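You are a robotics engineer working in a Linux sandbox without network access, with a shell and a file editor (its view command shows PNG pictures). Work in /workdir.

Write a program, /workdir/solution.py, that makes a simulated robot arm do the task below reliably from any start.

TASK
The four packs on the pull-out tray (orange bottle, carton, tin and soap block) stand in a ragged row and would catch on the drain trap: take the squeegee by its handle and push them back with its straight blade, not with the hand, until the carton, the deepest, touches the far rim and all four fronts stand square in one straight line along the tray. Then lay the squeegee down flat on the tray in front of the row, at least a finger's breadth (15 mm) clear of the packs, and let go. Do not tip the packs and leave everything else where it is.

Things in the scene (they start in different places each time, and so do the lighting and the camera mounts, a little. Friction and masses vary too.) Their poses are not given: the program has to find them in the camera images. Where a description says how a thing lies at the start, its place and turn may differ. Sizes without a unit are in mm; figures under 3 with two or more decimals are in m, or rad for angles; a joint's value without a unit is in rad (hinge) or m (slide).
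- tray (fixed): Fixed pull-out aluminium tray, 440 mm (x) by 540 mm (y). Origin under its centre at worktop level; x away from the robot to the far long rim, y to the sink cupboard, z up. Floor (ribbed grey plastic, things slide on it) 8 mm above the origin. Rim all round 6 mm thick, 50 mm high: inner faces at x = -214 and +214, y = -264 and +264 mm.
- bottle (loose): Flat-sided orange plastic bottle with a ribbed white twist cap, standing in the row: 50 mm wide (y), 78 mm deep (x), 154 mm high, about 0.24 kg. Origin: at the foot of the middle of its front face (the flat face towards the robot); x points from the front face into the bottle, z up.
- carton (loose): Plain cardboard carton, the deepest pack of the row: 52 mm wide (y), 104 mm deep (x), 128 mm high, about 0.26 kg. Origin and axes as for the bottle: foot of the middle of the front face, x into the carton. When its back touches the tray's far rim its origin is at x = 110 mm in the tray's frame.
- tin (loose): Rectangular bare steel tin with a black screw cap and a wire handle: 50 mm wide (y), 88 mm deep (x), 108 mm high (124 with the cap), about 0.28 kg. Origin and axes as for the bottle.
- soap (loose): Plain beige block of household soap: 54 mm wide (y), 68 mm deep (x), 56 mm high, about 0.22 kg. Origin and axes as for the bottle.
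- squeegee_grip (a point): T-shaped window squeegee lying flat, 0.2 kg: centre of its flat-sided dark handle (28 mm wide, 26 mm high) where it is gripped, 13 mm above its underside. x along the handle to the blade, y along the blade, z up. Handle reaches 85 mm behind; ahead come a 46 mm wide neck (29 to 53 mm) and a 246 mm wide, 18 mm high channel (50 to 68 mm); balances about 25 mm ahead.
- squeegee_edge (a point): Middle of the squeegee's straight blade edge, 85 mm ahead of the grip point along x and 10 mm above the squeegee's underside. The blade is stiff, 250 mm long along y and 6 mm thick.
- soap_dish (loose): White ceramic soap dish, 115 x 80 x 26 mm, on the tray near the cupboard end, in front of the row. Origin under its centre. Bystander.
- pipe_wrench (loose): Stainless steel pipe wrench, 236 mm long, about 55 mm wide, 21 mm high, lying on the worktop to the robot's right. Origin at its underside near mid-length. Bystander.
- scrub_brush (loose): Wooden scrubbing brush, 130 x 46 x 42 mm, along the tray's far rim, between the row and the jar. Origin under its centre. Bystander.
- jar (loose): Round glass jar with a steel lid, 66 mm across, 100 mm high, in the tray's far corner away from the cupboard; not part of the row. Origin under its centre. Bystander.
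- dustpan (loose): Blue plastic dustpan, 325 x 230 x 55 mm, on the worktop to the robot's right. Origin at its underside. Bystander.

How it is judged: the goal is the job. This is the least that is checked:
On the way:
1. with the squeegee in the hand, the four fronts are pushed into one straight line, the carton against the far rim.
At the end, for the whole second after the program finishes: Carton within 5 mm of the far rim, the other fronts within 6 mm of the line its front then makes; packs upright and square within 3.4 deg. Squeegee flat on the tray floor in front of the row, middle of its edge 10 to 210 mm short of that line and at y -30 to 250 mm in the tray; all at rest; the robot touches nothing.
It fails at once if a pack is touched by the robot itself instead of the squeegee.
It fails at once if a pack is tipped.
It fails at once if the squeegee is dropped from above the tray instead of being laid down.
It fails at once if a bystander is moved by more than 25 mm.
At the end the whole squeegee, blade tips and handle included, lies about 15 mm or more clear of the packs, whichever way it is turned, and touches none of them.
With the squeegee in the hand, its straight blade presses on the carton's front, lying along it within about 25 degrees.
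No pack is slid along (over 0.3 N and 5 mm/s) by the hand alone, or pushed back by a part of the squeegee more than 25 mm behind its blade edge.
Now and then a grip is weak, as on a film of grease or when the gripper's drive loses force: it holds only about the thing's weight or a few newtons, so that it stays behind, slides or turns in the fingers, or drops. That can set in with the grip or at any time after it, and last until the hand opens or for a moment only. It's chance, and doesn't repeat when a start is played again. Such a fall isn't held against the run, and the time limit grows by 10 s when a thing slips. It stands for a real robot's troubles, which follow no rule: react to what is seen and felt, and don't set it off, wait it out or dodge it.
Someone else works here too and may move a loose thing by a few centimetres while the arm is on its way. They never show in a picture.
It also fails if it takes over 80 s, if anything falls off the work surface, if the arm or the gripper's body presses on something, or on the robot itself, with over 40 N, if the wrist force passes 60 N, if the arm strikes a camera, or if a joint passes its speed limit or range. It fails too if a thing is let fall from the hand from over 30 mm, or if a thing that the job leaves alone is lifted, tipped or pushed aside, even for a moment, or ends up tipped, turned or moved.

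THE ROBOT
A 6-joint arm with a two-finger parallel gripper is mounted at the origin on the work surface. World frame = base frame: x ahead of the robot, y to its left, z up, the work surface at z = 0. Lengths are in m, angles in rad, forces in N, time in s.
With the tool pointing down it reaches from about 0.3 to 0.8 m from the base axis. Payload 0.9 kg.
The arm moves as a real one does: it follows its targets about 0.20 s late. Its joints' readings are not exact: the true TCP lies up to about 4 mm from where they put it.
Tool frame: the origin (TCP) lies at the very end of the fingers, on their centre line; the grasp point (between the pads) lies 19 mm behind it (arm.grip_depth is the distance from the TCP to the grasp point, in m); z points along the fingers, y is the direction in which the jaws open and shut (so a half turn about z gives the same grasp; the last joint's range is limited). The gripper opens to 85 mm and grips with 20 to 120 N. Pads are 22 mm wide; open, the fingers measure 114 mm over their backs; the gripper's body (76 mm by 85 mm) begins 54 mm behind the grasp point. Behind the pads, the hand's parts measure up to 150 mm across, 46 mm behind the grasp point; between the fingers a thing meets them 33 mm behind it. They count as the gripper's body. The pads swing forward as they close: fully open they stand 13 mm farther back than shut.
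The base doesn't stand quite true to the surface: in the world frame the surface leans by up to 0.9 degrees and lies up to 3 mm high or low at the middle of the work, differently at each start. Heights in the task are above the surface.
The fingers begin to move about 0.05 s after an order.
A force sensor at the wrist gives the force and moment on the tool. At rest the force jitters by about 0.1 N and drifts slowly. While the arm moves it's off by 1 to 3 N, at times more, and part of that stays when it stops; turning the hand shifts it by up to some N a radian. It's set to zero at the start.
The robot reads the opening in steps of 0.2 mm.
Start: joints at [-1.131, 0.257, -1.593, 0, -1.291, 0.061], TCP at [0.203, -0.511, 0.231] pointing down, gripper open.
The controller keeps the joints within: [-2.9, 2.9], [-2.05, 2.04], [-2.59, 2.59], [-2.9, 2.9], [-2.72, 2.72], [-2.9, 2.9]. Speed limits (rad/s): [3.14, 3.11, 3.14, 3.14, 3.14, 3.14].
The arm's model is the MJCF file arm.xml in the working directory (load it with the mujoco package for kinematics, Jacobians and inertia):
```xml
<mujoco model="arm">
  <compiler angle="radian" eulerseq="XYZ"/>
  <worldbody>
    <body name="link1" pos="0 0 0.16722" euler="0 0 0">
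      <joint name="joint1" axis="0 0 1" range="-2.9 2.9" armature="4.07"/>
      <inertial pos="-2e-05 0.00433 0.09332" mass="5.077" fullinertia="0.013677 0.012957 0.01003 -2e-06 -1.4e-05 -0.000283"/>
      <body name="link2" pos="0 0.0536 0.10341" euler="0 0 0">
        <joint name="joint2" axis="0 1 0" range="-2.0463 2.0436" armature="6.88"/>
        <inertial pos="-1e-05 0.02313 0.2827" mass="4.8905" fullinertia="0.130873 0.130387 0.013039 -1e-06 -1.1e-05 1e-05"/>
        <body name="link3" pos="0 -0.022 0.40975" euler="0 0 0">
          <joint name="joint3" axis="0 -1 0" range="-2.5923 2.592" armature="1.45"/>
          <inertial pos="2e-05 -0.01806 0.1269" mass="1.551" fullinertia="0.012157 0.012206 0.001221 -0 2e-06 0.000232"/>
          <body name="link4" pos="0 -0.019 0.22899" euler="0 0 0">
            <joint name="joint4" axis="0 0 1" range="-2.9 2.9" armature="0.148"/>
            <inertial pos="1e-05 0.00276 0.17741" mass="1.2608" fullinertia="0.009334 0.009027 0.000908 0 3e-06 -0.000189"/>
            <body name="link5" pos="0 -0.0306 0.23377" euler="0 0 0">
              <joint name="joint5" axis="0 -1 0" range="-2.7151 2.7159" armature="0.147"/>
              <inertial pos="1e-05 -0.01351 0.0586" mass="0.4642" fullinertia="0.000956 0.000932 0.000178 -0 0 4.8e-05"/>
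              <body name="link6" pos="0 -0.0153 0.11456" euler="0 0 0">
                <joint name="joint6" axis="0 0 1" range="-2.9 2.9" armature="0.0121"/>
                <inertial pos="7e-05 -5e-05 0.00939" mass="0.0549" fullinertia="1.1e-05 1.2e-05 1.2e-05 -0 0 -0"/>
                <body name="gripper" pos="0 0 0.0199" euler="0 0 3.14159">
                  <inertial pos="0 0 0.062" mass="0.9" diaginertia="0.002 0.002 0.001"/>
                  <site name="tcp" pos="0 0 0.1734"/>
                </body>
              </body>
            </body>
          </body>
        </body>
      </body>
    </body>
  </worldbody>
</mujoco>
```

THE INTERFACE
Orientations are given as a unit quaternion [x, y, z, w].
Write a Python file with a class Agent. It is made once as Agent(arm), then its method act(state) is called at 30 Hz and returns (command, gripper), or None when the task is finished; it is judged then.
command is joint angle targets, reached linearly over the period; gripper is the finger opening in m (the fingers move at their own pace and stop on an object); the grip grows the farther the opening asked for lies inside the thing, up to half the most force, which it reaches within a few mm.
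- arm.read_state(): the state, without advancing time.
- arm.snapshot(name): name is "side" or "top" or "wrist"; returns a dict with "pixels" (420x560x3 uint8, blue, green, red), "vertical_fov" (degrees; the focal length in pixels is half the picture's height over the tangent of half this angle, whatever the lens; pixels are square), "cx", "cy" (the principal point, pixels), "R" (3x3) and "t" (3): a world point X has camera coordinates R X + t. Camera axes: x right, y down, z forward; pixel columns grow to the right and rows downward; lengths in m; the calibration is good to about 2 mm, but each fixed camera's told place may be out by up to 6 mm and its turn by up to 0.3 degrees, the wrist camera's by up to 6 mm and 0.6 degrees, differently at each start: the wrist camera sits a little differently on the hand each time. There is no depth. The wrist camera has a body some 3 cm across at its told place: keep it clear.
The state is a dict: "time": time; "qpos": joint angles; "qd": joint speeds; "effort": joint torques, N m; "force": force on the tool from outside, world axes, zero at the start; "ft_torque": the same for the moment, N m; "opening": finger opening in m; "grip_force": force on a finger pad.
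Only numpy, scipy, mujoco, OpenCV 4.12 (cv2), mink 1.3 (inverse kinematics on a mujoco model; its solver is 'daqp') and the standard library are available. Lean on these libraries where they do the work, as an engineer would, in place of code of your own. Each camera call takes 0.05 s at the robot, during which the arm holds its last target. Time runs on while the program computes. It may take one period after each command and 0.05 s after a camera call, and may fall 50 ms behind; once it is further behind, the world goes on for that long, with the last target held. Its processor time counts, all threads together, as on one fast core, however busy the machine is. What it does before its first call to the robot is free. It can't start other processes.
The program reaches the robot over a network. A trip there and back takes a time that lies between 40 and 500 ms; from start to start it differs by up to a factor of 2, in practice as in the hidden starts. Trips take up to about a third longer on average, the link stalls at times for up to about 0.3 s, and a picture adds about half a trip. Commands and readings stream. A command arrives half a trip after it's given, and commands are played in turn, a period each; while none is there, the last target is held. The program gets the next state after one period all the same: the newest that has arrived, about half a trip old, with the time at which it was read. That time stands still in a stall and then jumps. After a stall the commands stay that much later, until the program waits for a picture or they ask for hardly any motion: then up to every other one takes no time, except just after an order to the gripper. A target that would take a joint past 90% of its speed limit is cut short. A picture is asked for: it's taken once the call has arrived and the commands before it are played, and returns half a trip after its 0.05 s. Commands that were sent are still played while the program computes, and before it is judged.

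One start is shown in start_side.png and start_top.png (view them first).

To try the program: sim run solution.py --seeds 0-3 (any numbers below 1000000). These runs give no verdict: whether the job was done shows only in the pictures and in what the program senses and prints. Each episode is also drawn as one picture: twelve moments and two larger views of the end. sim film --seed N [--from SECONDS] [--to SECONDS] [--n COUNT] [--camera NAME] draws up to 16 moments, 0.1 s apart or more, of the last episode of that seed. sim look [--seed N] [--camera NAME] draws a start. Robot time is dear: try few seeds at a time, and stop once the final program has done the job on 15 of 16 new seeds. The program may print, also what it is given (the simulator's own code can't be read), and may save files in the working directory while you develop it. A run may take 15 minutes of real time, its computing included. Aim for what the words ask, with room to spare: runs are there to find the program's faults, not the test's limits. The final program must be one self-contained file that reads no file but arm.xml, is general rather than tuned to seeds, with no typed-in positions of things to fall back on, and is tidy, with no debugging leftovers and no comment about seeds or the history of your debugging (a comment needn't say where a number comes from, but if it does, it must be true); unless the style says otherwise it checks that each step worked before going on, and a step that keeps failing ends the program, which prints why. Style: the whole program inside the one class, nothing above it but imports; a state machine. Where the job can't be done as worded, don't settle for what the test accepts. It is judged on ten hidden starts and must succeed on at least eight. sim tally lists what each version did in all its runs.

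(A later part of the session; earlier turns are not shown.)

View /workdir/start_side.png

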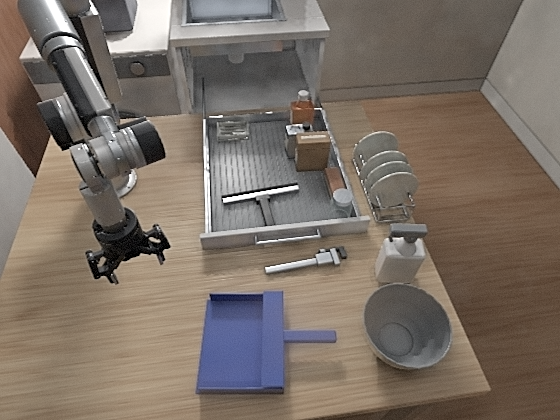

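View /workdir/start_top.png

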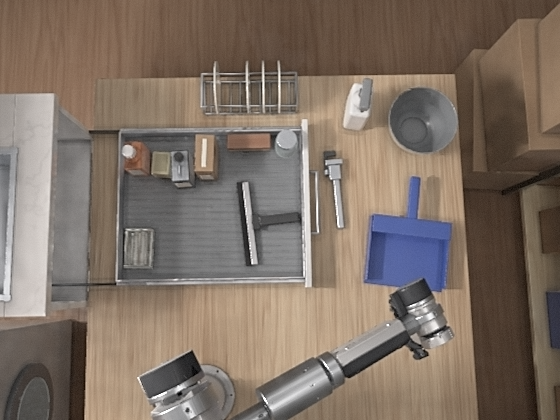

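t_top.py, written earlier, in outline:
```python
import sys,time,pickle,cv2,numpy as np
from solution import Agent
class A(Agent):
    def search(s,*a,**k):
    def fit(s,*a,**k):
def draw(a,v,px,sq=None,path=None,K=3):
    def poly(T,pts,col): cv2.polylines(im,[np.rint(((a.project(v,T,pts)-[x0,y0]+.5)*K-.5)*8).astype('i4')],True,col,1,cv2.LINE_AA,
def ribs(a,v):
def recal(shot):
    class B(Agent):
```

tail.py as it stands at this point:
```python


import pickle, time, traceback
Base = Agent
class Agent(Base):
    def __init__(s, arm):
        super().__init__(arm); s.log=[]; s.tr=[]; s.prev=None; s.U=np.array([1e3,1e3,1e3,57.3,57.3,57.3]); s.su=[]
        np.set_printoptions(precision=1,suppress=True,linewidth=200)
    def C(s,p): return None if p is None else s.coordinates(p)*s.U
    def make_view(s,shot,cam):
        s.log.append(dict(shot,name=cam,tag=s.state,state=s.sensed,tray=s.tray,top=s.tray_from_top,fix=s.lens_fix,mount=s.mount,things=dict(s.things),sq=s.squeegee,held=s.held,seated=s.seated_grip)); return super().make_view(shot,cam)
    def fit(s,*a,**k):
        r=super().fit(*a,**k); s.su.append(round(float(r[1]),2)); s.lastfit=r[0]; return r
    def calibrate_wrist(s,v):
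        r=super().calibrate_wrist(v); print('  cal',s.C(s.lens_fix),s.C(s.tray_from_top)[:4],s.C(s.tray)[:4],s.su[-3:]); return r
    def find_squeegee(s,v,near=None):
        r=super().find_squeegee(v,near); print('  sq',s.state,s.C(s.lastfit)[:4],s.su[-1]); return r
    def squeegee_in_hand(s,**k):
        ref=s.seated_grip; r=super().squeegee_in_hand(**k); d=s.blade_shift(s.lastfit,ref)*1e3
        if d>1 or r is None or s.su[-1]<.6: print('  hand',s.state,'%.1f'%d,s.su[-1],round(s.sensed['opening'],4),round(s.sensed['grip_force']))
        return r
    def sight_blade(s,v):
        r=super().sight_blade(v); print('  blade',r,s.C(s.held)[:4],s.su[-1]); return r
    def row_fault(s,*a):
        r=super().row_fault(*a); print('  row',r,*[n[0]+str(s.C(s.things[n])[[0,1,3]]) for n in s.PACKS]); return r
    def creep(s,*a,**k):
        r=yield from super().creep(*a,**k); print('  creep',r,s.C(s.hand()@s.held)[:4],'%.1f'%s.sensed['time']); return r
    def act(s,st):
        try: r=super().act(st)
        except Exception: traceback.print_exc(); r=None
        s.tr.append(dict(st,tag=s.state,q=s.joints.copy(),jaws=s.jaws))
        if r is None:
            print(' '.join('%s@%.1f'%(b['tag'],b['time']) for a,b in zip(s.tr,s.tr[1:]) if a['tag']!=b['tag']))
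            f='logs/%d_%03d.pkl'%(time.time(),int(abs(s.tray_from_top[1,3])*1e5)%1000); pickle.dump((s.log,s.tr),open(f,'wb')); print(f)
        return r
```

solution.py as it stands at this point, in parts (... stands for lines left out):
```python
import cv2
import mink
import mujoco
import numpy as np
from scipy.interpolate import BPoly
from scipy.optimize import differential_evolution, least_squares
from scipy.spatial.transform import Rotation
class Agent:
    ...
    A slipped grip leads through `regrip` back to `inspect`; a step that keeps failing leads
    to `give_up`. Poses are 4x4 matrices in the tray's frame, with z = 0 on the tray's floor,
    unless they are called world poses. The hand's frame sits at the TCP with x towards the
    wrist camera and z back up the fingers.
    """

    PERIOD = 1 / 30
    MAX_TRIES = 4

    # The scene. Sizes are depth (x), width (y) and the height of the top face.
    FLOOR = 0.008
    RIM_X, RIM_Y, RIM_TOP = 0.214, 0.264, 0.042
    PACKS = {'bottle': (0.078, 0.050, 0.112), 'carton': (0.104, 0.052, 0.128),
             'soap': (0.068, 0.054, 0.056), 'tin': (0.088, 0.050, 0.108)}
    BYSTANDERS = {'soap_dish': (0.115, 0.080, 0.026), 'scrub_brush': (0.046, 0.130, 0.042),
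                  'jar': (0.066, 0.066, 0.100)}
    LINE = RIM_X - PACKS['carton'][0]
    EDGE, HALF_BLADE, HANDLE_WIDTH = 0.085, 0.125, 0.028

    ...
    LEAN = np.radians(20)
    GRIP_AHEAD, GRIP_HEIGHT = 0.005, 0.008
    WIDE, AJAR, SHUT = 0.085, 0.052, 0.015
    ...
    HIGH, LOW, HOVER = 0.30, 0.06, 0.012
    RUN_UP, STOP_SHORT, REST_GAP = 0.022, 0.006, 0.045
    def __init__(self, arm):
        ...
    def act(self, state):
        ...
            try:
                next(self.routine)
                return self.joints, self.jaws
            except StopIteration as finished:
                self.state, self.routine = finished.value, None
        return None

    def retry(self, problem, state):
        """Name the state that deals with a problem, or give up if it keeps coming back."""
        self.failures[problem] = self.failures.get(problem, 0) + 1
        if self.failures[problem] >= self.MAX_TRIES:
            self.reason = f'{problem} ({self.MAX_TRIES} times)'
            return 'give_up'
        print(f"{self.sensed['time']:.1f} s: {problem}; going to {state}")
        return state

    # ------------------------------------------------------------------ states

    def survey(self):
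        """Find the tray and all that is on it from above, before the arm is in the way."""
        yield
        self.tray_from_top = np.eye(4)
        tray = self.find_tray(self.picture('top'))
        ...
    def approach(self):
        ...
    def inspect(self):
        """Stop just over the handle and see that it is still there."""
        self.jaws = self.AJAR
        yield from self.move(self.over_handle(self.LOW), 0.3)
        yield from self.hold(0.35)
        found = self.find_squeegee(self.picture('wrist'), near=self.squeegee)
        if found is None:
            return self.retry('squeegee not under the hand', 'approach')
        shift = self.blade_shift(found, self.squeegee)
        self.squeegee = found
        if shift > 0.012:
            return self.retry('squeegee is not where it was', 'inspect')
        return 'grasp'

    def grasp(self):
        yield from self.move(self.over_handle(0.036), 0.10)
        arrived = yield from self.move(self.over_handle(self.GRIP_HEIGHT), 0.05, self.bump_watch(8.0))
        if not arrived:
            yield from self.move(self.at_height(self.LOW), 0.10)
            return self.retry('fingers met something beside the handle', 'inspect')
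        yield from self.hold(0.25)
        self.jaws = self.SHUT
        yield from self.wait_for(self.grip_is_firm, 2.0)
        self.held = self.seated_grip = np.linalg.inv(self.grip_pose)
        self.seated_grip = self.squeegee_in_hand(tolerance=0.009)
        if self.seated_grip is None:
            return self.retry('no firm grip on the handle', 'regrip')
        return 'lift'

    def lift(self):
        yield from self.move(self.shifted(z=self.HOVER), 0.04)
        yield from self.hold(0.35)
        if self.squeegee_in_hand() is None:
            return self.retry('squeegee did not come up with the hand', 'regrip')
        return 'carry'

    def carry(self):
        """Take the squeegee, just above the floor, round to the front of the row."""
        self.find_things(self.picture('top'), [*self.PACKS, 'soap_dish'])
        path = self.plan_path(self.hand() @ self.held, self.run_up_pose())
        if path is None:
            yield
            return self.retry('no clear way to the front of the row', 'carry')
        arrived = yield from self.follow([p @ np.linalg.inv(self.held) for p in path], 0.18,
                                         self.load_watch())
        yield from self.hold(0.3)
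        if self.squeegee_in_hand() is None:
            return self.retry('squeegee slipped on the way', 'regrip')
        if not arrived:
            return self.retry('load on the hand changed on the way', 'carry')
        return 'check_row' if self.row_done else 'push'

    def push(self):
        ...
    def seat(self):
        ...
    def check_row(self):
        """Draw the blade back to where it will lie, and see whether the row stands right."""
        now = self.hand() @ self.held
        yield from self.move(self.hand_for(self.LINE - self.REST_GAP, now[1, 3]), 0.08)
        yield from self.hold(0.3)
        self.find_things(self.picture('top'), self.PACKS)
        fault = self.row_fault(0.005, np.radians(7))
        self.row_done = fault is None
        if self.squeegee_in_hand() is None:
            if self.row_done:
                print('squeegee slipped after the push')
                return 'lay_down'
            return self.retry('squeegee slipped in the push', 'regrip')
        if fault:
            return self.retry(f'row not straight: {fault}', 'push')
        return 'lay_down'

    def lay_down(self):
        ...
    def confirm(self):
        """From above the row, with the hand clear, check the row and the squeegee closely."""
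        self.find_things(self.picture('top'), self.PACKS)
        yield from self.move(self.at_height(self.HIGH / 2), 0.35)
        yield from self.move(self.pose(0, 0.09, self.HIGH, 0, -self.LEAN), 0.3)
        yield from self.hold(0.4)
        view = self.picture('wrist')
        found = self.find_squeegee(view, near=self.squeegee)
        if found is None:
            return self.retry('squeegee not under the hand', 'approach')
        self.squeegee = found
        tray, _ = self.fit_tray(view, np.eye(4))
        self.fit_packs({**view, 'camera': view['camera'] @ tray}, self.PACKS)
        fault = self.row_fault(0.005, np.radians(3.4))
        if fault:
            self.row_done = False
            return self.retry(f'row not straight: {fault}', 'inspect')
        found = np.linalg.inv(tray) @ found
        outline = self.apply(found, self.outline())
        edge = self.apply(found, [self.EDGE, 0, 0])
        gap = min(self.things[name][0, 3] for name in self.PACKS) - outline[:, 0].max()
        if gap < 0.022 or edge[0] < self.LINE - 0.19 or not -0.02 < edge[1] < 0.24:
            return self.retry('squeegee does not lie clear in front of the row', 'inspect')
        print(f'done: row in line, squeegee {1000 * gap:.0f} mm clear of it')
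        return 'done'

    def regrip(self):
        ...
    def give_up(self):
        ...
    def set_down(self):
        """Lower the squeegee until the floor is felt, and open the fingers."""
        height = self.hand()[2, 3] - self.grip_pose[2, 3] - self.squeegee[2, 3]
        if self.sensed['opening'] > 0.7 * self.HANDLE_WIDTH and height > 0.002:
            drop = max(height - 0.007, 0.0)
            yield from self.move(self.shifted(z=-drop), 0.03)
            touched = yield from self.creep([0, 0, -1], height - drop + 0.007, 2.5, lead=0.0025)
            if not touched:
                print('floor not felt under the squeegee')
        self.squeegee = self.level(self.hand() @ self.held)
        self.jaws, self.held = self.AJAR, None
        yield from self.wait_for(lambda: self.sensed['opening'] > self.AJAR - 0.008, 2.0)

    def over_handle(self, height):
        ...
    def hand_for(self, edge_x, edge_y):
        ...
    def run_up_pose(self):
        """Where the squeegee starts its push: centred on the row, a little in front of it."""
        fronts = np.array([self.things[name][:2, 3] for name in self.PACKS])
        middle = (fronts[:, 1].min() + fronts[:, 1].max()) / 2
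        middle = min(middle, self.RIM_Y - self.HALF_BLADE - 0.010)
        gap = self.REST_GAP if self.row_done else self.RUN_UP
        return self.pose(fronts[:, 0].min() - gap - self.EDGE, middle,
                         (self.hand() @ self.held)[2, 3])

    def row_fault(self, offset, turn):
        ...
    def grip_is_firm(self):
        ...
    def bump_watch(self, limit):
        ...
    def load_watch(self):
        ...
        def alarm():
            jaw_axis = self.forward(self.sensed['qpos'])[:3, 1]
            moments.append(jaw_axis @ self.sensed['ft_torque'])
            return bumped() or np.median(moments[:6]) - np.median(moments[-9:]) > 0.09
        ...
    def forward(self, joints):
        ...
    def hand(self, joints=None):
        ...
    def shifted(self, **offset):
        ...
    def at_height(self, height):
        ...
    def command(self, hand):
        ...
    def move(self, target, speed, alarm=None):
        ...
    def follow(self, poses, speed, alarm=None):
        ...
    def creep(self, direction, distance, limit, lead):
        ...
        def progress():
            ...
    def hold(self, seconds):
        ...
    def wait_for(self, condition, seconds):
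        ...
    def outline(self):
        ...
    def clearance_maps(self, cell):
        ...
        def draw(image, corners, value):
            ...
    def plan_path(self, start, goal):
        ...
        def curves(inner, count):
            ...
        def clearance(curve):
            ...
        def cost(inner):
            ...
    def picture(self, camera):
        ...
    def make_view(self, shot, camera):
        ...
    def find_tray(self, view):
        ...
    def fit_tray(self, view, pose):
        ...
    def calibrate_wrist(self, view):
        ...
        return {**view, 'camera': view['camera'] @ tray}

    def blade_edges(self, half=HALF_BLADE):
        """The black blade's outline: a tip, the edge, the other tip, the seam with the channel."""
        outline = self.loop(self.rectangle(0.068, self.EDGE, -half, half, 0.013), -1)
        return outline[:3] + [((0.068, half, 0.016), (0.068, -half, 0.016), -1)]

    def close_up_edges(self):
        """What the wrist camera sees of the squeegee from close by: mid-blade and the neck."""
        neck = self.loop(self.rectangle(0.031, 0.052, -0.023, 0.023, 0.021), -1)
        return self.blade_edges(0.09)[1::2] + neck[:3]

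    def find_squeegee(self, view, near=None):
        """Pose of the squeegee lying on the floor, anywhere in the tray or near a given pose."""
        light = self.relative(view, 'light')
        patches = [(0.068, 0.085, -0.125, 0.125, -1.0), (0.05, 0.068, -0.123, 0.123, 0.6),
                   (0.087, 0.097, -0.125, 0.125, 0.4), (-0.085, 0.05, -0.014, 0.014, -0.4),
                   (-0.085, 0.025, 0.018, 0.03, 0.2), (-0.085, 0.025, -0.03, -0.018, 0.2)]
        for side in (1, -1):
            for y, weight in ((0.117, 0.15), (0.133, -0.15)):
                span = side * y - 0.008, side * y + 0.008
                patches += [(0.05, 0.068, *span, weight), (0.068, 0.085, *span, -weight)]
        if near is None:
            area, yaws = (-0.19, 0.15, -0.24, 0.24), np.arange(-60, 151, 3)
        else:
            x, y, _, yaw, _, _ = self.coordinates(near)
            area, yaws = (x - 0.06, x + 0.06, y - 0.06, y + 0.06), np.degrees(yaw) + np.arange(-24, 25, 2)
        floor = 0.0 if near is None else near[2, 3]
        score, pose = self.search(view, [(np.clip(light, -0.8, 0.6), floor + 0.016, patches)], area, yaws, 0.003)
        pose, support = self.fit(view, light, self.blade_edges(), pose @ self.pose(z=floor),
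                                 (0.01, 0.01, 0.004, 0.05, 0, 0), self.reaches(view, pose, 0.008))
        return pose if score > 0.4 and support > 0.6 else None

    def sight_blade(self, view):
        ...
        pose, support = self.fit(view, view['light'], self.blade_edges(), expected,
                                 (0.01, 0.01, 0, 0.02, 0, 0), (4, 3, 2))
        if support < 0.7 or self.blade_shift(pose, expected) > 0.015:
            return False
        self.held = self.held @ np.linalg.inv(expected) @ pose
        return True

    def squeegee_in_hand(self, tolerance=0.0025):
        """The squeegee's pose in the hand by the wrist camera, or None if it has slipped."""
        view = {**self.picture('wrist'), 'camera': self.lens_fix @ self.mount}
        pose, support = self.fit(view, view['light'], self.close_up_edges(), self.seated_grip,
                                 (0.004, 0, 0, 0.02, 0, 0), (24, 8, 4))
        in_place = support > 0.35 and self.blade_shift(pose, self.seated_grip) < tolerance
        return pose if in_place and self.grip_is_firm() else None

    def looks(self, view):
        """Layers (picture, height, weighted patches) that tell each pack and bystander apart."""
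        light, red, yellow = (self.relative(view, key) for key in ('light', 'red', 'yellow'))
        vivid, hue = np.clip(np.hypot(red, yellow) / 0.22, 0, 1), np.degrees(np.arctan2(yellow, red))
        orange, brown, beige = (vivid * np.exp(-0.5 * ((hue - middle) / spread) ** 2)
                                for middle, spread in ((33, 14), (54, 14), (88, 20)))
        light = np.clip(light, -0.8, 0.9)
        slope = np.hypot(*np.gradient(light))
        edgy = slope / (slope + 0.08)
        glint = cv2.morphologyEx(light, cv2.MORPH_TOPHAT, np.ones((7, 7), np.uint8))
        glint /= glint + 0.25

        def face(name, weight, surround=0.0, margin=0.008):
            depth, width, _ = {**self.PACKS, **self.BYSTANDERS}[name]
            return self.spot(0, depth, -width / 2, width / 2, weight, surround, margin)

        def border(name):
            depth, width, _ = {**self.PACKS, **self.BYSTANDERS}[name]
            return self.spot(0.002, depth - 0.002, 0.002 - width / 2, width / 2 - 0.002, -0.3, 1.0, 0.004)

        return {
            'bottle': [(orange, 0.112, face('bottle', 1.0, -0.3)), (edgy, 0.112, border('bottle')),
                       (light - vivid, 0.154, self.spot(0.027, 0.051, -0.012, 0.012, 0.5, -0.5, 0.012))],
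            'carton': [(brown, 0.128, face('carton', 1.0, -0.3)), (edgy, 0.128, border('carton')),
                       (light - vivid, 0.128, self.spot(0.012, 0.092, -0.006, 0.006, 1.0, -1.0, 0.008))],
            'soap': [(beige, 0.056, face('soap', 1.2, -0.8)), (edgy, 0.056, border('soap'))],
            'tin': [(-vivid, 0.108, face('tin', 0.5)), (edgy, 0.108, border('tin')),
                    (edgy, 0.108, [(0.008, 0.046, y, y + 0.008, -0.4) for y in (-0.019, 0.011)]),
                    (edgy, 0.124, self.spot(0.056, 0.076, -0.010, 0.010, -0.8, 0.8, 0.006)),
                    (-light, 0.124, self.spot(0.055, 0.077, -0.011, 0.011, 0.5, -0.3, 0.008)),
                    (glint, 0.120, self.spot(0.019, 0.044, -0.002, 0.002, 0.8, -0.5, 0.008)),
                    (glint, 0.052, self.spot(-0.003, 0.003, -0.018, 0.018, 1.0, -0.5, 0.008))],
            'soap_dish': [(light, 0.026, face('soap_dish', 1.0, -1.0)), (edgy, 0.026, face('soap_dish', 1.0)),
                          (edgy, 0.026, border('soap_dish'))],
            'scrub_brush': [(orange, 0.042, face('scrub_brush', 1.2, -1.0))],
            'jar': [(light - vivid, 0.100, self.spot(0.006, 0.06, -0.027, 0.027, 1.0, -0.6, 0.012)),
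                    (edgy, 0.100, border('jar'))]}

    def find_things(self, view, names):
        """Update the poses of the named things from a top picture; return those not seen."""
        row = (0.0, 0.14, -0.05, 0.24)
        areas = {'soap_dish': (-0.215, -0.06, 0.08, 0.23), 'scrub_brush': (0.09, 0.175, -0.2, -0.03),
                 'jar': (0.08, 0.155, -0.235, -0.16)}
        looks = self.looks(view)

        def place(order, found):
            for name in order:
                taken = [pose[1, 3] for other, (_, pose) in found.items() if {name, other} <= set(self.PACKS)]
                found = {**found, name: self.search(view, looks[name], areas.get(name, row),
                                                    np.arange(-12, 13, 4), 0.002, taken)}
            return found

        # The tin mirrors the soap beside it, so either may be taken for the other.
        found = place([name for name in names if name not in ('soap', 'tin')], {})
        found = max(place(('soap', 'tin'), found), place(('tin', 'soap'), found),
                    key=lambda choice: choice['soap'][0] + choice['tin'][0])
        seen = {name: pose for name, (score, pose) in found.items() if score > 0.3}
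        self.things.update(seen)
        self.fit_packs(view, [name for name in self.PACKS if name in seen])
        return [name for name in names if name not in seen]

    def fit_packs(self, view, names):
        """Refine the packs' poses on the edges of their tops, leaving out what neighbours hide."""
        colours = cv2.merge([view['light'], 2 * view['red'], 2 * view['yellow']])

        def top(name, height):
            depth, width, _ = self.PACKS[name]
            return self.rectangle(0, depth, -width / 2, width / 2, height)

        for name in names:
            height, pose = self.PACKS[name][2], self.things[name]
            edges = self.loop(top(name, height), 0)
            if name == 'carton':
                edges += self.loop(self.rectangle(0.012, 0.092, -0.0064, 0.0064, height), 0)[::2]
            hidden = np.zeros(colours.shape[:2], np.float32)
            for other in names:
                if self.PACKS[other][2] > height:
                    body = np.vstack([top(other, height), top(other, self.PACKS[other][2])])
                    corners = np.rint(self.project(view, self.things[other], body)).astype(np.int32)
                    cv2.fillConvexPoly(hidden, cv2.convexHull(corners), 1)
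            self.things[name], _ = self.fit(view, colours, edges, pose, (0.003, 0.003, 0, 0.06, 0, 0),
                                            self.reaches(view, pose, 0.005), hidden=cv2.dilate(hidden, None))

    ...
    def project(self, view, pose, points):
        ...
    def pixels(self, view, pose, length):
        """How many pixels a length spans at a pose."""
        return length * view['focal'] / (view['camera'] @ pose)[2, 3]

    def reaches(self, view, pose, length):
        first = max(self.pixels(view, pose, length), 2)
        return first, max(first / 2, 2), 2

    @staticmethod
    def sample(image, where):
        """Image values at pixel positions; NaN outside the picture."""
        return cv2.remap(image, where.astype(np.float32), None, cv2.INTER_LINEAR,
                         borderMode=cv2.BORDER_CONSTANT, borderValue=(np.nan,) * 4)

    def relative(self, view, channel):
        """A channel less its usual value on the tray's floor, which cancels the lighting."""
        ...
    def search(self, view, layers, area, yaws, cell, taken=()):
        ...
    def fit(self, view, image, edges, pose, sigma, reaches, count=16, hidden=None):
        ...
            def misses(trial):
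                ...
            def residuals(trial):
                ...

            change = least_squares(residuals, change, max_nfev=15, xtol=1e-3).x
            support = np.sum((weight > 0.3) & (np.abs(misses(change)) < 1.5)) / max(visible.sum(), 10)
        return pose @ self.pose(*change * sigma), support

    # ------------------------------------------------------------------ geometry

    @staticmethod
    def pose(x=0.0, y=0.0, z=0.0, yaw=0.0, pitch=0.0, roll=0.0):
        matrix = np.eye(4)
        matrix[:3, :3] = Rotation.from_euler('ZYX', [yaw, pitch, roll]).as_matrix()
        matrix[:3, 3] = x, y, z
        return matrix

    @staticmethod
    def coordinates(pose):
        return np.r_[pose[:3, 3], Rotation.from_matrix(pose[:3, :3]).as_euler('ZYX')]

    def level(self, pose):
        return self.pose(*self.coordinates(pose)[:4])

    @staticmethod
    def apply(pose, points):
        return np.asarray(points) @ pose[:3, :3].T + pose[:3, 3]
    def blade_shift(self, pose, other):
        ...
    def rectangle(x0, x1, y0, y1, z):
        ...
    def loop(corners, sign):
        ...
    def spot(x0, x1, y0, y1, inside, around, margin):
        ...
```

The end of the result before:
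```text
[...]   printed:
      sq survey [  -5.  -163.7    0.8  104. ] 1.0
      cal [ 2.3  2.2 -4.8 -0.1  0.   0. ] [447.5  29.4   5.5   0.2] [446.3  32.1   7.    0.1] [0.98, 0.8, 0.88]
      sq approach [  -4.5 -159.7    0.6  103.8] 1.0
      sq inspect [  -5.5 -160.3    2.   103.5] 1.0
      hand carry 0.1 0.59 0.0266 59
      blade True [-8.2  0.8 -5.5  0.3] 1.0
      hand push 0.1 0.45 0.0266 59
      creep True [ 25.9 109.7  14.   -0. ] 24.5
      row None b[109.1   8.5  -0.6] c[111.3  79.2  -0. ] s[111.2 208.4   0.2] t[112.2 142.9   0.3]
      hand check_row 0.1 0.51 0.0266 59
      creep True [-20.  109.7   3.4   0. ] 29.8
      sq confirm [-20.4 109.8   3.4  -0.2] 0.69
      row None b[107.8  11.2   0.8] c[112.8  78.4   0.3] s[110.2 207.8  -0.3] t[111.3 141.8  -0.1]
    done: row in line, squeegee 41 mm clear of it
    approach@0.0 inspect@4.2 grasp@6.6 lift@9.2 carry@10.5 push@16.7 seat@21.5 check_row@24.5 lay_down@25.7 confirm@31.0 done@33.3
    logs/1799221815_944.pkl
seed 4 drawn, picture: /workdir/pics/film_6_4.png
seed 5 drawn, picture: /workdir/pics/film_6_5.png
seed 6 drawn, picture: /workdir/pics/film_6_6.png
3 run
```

```bash
cd /workdir; cat > rp.py <<'E'
from t_top import *
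import glob
np.set_printoptions(precision=1,suppress=True,linewidth=200)
U=np.array([1e3,1e3,1e3,57.3,57.3,57.3])
def load(d):
    a=A(None);a.sc=[];a.su=[]; a.tray=d['tray'];a.tray_from_top=d['top'];a.lens_fix=d['fix'];a.mount=d['mount'];a.things=dict(d['things']);a.squeegee=d['sq'];a.held=d['held'];a.seated_grip=d['seated'];a.sensed=d['state']
    return a,a.make_view(d,d['name'])
C=lambda p:None if p is None else Agent.coordinates(p)*U
LOGS=sorted(glob.glob('logs/*.pkl'))
E
cat > t_c.py <<'E'
from rp import *
ims=[]
for f in LOGS:
    L,T=pickle.load(open(f,'rb')); d=[d for d in L if d['tag']=='confirm' and d['name']=='wrist'][-1]
    a,v=load(d); tr,su=a.fit_tray(v,np.eye(4)); v={**v,'camera':v['camera']@tr}; a.fit_packs(v,a.PACKS); print(C(tr),su)
    K=4; im=cv2.resize(d['pixels'][:240,60:480],None,fx=K,fy=K,interpolation=cv2.INTER_CUBIC)
    def poly(T,pts,col): cv2.polylines(im,[np.rint(((a.project(v,T,pts)-[60,0]+.5)*K-.5)*8).astype('i4')],True,col,1,cv2.LINE_AA,3)
    poly(np.eye(4),a.rectangle(-.214,.214,-.264,.264,.042),(0,255,0))
    for n,(dd,w,h) in a.PACKS.items():
        poly(a.things[n],a.rectangle(0,dd,-w/2,w/2,h),(255,255,0)); poly(a.things[n],[(0,-w/2,0),(0,w/2,0)],(0,0,255))
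    ims.append(im)
cv2.imwrite('m.png',np.vstack(ims))
L,T=pickle.load(open(LOGS[0],'rb'))
for s in [s for s in T if s['tag']=='carry'][::4]: print('%.2f'%s['time'],s['force'],round(a.forward(s['qpos'])[:3,1]@s['ft_torque'],3),s['opening'],round(s['grip_force']))
E
python3 t_c.py
```

View /workdir/m.png

```text
[-3.6  0.2 -0.4 -0.3  0.   0. ] 0.7045454545454546
[-2.5  1.4 -0.2 -0.3  0.   0. ] 0.735632183908046
10.40 [ 0.5 -3.4 -2.4] 0.628 0.026600000000000002 59
11.67 [ 1.2 -3.4 -2.6] 0.623 0.026600000000000002 59
11.84 [ 1.2 -3.4 -2.6] 0.623 0.026600000000000002 59
11.97 [ 1.2 -3.4 -2.6] 0.634 0.026600000000000002 59
12.10 [ 1.3 -3.2 -2.6] 0.616 0.026600000000000002 59
12.24 [ 1.5 -3.6 -1.9] 0.636 0.026600000000000002 59
12.38 [ 1.5 -3.8 -2. ] 0.629 0.026600000000000002 59
12.52 [ 0.9 -3.8 -2.6] 0.625 0.026600000000000002 59
12.62 [ 1.2 -3.6 -2.4] 0.644 0.026600000000000002 59
12.76 [ 1.5 -3.  -2.5] 0.634 0.026600000000000002 59
12.91 [ 0.7 -3.5 -3.5] 0.632 0.026600000000000002 59
13.03 [-0.8 -3.5 -2.5] 0.629 0.026600000000000002 59
13.12 [ 0.5 -2.6 -3.6] 0.627 0.026600000000000002 59
13.32 [ 0.3 -2.8 -3.3] 0.615 0.026600000000000002 59
13.45 [ 0.6 -2.8 -2. ] 0.617 0.026600000000000002 59
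13.56 [-1.1 -3.7 -0.5] 0.608 0.026600000000000002 59
13.71 [-0.9 -3.4 -3.2] 0.609 0.026600000000000002 59
13.84 [-1.1 -3.6 -2.1] 0.612 0.026600000000000002 59
13.98 [-0.2 -3.1 -3. ] 0.598 0.026600000000000002 59
14.12 [-2.6 -1.9 -1.3] 0.592 0.026600000000000002 59
14.24 [ 0.1 -2.1 -3.1] 0.594 0.026600000000000002 59
14.35 [-0.8 -2.9 -3.6] 0.555 0.026600000000000002 59
14.51 [-1.4 -2.  -2.5] 0.546 0.026600000000000002 59
14.63 [-0.7 -2.6 -2. ] 0.549 0.026600000000000002 59
14.77 [-1.3 -1.2 -2.7] 0.555 0.026600000000000002 59
14.89 [-2.5 -2.5 -3. ] 0.527 0.026600000000000002 59
15.03 [-0.9 -0.2 -2.4] 0.507 0.026600000000000002 59
15.16 [-1.9 -1.3 -2.3] 0.505 0.026600000000000002 59
15.26 [-3.4 -1.2 -2.8] 0.502 0.026600000000000002 59
15.44 [-2.  -1.2 -2.9] 0.516 0.026600000000000002 59
16.60 [-1.4 -1.3 -2.8] 0.49 0.026600000000000002 59
16.72 [-1.6 -1.2 -2.5] 0.497 0.026600000000000002 59
16.84 [-1.8 -1.4 -2.5] 0.505 0.026600000000000002 59
16.98 [-0.7 -2.  -1.8] 0.532 0.026600000000000002 59
17.12 [-1.2 -2.  -3. ] 0.539 0.026600000000000002 59
17.25 [-0.9 -0.9 -1. ] 0.532 0.026600000000000002 59
```

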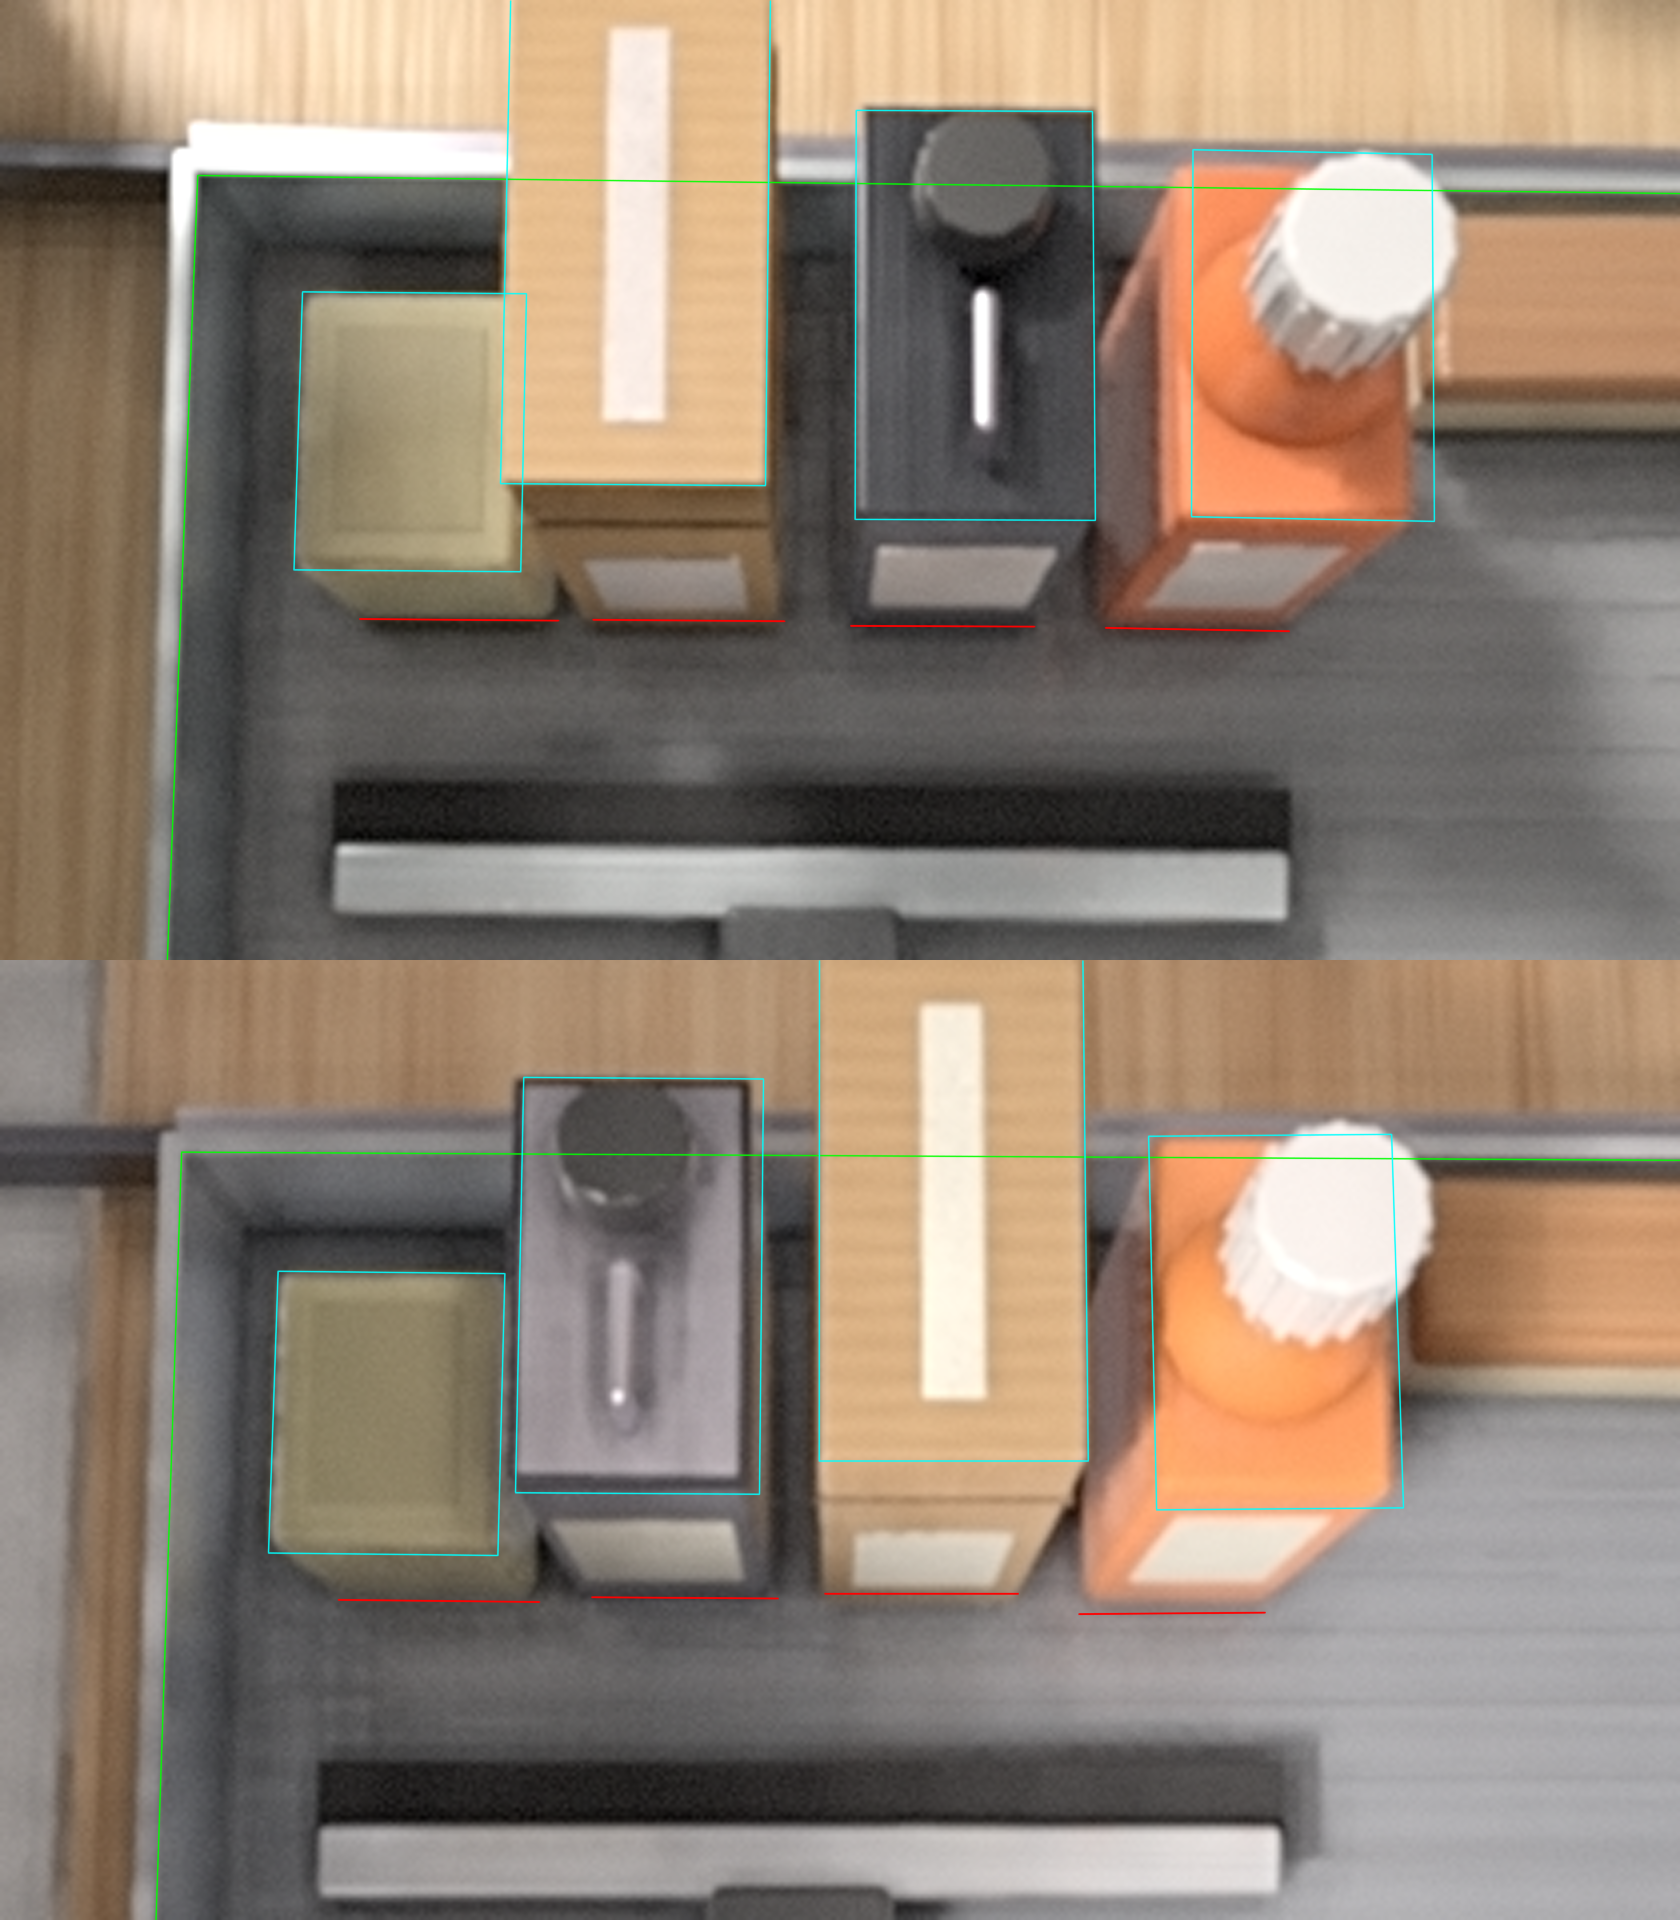

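```bash
cd /workdir; python3 - <<'E'
s=open('solution.py').read()
def R(a,b):
    global s
    assert a in s,a
    s=s.replace(a,b)
def between(a,b,new):
    global s
    i=s.index(a); j=s.index(b,i); s=s[:i]+new+s[j:]
R("(0.078, 0.050, 0.112)","(0.078, 0.050, 0.106)")
R("(orange, 0.112, face('bottle', 1.0, -0.3)), (edgy, 0.112,","(orange, 0.106, face('bottle', 1.0, -0.3)), (edgy, 0.106,")
R("    MAX_TRIES = 4\n","")
between("    def retry(self","    # ------------------------------------------------------------------ states",'''    def retry(self, problem, state, tries=4, latest=np.inf):
        """Name the state that deals with a problem, or give up if it persists or time is short."""
        self.failures[problem] = self.failures.get(problem, 0) + 1
        if self.failures[problem] >= tries:
            self.reason = f'{problem} ({tries} times)'
        elif self.sensed['time'] > latest:
            self.reason = f'{problem}, and there is no time to put it right'
        else:
            print(f"{self.sensed['time']:.1f} s: {problem}; going to {state}")
            return state
        return 'give_up'

''')
R("""        self.held = self.seated_grip = np.linalg.inv(self.grip_pose)
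        self.seated_grip = self.squeegee_in_hand(tolerance=0.009)
        if self.seated_grip is None:
""","""        self.held = np.linalg.inv(self.grip_pose)
        self.seated_grip = self.squeegee_in_hand(self.held, 0.012, height_free=True)
        if self.seated_grip is None:
""")
s=s.replace("if self.squeegee_in_hand() is None:","if self.has_slipped():")
between("    def squeegee_in_hand(self","    def looks(self",'''    def squeegee_in_hand(self, expected, tolerance, height_free=False):
        """The squeegee's pose in the hand, or None unless it is held firmly near `expected`."""
        view = {**self.picture('wrist'), 'camera': self.lens_fix @ self.mount}
        neck = ((0.052, -0.023, 0.021), (0.052, 0.023, 0.021), -1)
        pose, support = self.fit(view, view['light'], [*self.blade_edges(0.09)[1::2], neck], expected,
                                 (0.004, 0, 0.003 * height_free, 0.02, 0, 0), (24, 8, 4))
        in_place = support > 0.5 and self.blade_shift(pose, expected) < tolerance
        return pose if in_place and self.grip_is_firm() else None

    def has_slipped(self):
        return self.squeegee_in_hand(self.seated_grip, 0.0025) is None

''')
between("    def close_up_edges(self","    def find_squeegee(self","")
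R("""        pose, support = self.fit(view, light, self.blade_edges(), pose @ self.pose(z=floor),
""","""        channel_ends = self.loop(self.rectangle(0.05, 0.068, -0.123, 0.123, 0.017), 1)[::2]
        pose, support = self.fit(view, light, self.blade_edges() + channel_ends, pose @ self.pose(z=floor),
""")
R("score > 0.4 and support > 0.6 else None","score > 0.4 and support > 0.5 else None")
R("""        yield from self.move(self.hand_for(self.LINE - self.REST_GAP, now[1, 3]), 0.08)
""","""        edge_x = min(self.LINE - self.REST_GAP, now[0, 3] + self.EDGE - self.RUN_UP)
        yield from self.move(self.hand_for(edge_x, now[1, 3]), 0.08)
""")
R("""        self.find_things(self.picture('top'), self.PACKS)
        fault = self.row_fault(0.005, np.radians(7))
""","""        missing = self.find_things(self.picture('top'), self.PACKS)
        fault = f'{missing[0]} not seen' if missing else self.row_fault(0.006, np.radians(7))
""")
R("""        if self.has_slipped():
            if self.row_done:
                print('squeegee slipped after the push')
                return 'lay_down'
            return self.retry('squeegee slipped in the push', 'regrip')
        if fault:
            return self.retry(f'row not straight: {fault}', 'push')
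""","""        if self.has_slipped():
            return self.retry('squeegee slipped in the push', 'lay_down' if self.row_done else 'regrip')
        if fault:
            print(fault)
            return self.retry('row not straight after the push', 'push', tries=3, latest=60)
""")
R("""            return self.retry('squeegee not under the hand', 'approach')
        self.squeegee = found
        tray, _""","""            return self.retry('squeegee not where it was laid', 'approach', tries=2, latest=58)
        self.squeegee = found
        tray, _""")
R("""            return self.retry(f'row not straight: {fault}', 'inspect')
""","""            print(fault)
            return self.retry('row not straight at the end', 'inspect', tries=2, latest=52)
""")
R("in front of the row', 'inspect')","in front of the row', 'inspect', latest=62)")
between("        height = self.hand()[2, 3] - self.grip_pose","        self.squeegee = self.level(","""        height = self.hand()[2, 3] - self.GRIP_HEIGHT - self.squeegee[2, 3]
        if self.sensed['opening'] > 0.7 * self.HANDLE_WIDTH and height > 0.002:
            touched = yield from self.creep([0, 0, -1], height + 0.007, 2.5, lead=0.0025)
            if not touched:
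                print('floor not felt under the squeegee')
""")
R("        self.squeegee = self.level(self.hand() @ self.held)\n","""        x, y, _, yaw, _, _ = self.coordinates(self.hand() @ self.held)
        self.squeegee = self.pose(x, y, 0, yaw)
""")
between("    def level(self, pose):","    @staticmethod\n    def apply","")
R("""        middle = min(middle, self.RIM_Y""","""        short = fronts[fronts[:, 0] < self.LINE - 0.006, 1]
        if len(short):
            middle = np.clip(middle, *sorted([short.max() - 0.1, short.min() + 0.1]))
        middle = min(middle, self.RIM_Y""")
R("np.median(moments[:6]) - np.median(moments[-9:]) > 0.09","(len(moments) > 20\n                                and np.median(moments[-20:-12]) - np.median(moments[-6:]) > 0.09)")
R("in found.items() if score > 0.3}","in found.items() if score > 0.2}")
R("""            edges = self.loop(top(name, height), 0)
            if name == 'carton':
                edges += self.loop(self.rectangle(0.012, 0.092, -0.0064, 0.0064, height), 0)[::2]
""","""            edges = self.loop(top(name, height), 0) + self.loop(top(name, 0), 0)[3:]
            if name == 'carton':
                edges += self.loop(self.rectangle(0.0135, 0.0905, -0.0062, 0.0062, height), 0)
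""")
R("on the edges of their tops, leaving","on their tops' edges and front feet, leaving")
open('solution.py','w').write(s)
s=open('tail.py').read()
s=s.replace("def squeegee_in_hand(s,**k):\n        ref=s.seated_grip; r=super().squeegee_in_hand(**k)","def squeegee_in_hand(s,ref,*a,**k):\n        r=super().squeegee_in_hand(ref,*a,**k)").replace("s.su[-1]<.6","s.su[-1]<.8")
s=s.replace("        if r is None:\n            print(' '","        if st['time']>78.5+10*any('slip' in k for k in s.failures): print('DEV TIME'); r=None\n        if r is None:\n            print(' '")
open('tail.py','w').write(s)
E
cat > t_r.py <<'E'
from rp import *
for f in LOGS[int(sys.argv[1]):]:
    L,T=pickle.load(open(f,'rb')); print(f); ref=None
    for d in L[1:]:
        a,v=load(d); show=lambda:[n[0]+str(C(a.things[n])[[0,1,3]]) for n in a.PACKS]
        if d['name']=='top' and d['tag'] in('check_row',): a.find_things(v,a.PACKS); print('  top  ',*show())
        if d['name']=='wrist' and d['tag']=='confirm':
            tr,su=a.fit_tray(v,np.eye(4)); a.fit_packs({**v,'camera':v['camera']@tr},a.PACKS); print('  wrist',*show())
        if d['name']=='wrist' and d['tag'] in('confirm','inspect'):
            q=a.find_squeegee(v,near=a.squeegee); print('  sq',C(q),a.sc[-1],a.su[-1])
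        if d['name']=='wrist' and d['tag'] in('grasp','lift','carry','push','check_row'):
            a.picture=lambda n:v
            if d['tag']=='grasp': ref=a.squeegee_in_hand(a.held,1,True); print('  ref',C(ref),a.su[-1])
            elif ref is not None:
                p=a.squeegee_in_hand(ref,1); print('   ',d['tag'],None if p is None else round(a.blade_shift(p,ref)*1e3,1),a.su[-1],end=';')
E
python3 t_r.py 0
```

```text
logs/1799221813_518.pkl
  sq [ -12.7 -156.3    0.3  105.     0.     0. ] 1.13 0.9
  ref [-7.5  0.  -5.8 -0.  20.  -0. ] 1.0
    lift 0.1 1.0;    carry 0.2 1.0;    carry 0.4 0.79;    push 0.2 0.94;  top   b[112.2   6.5   0. ] c[110.2 144.1  -0.1] s[111.1 206.7  -0.2] t[109.7  75.3   0.1]
    check_row 0.4 0.83;  wrist b[109.9   7.5   0.6] c[110.6 142.5   0.5] s[110.9 205.    0.2] t[110.6  73.8   0.5]
  sq [-22.1 108.4   0.3  -0.1   0.    0. ] 1.2 1.0
logs/1799221815_944.pkl
  sq [  -5.4 -160.3    2.   103.6    0.     0. ] 1.01 0.8
  ref [-7.4  0.  -6.9 -0.3 20.  -0.1] 1.0
    lift 0.3 1.0;    carry 0.1 0.98;    push 0.3 0.79;  top   b[110.7   9.9  -0.8] c[111.5  79.2  -0. ] s[111.3 208.4   0.2] t[113.8 143.6  -0.2]
    check_row 0.1 0.83;  wrist b[110.7  10.8   0.2] c[111.3  78.4   0.3] s[110.3 207.9  -0.4] t[111.2 141.8  -0. ]
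  sq [-20.1 111.5  -0.9  -0.2   0.    0. ] 0.96 0.99
```

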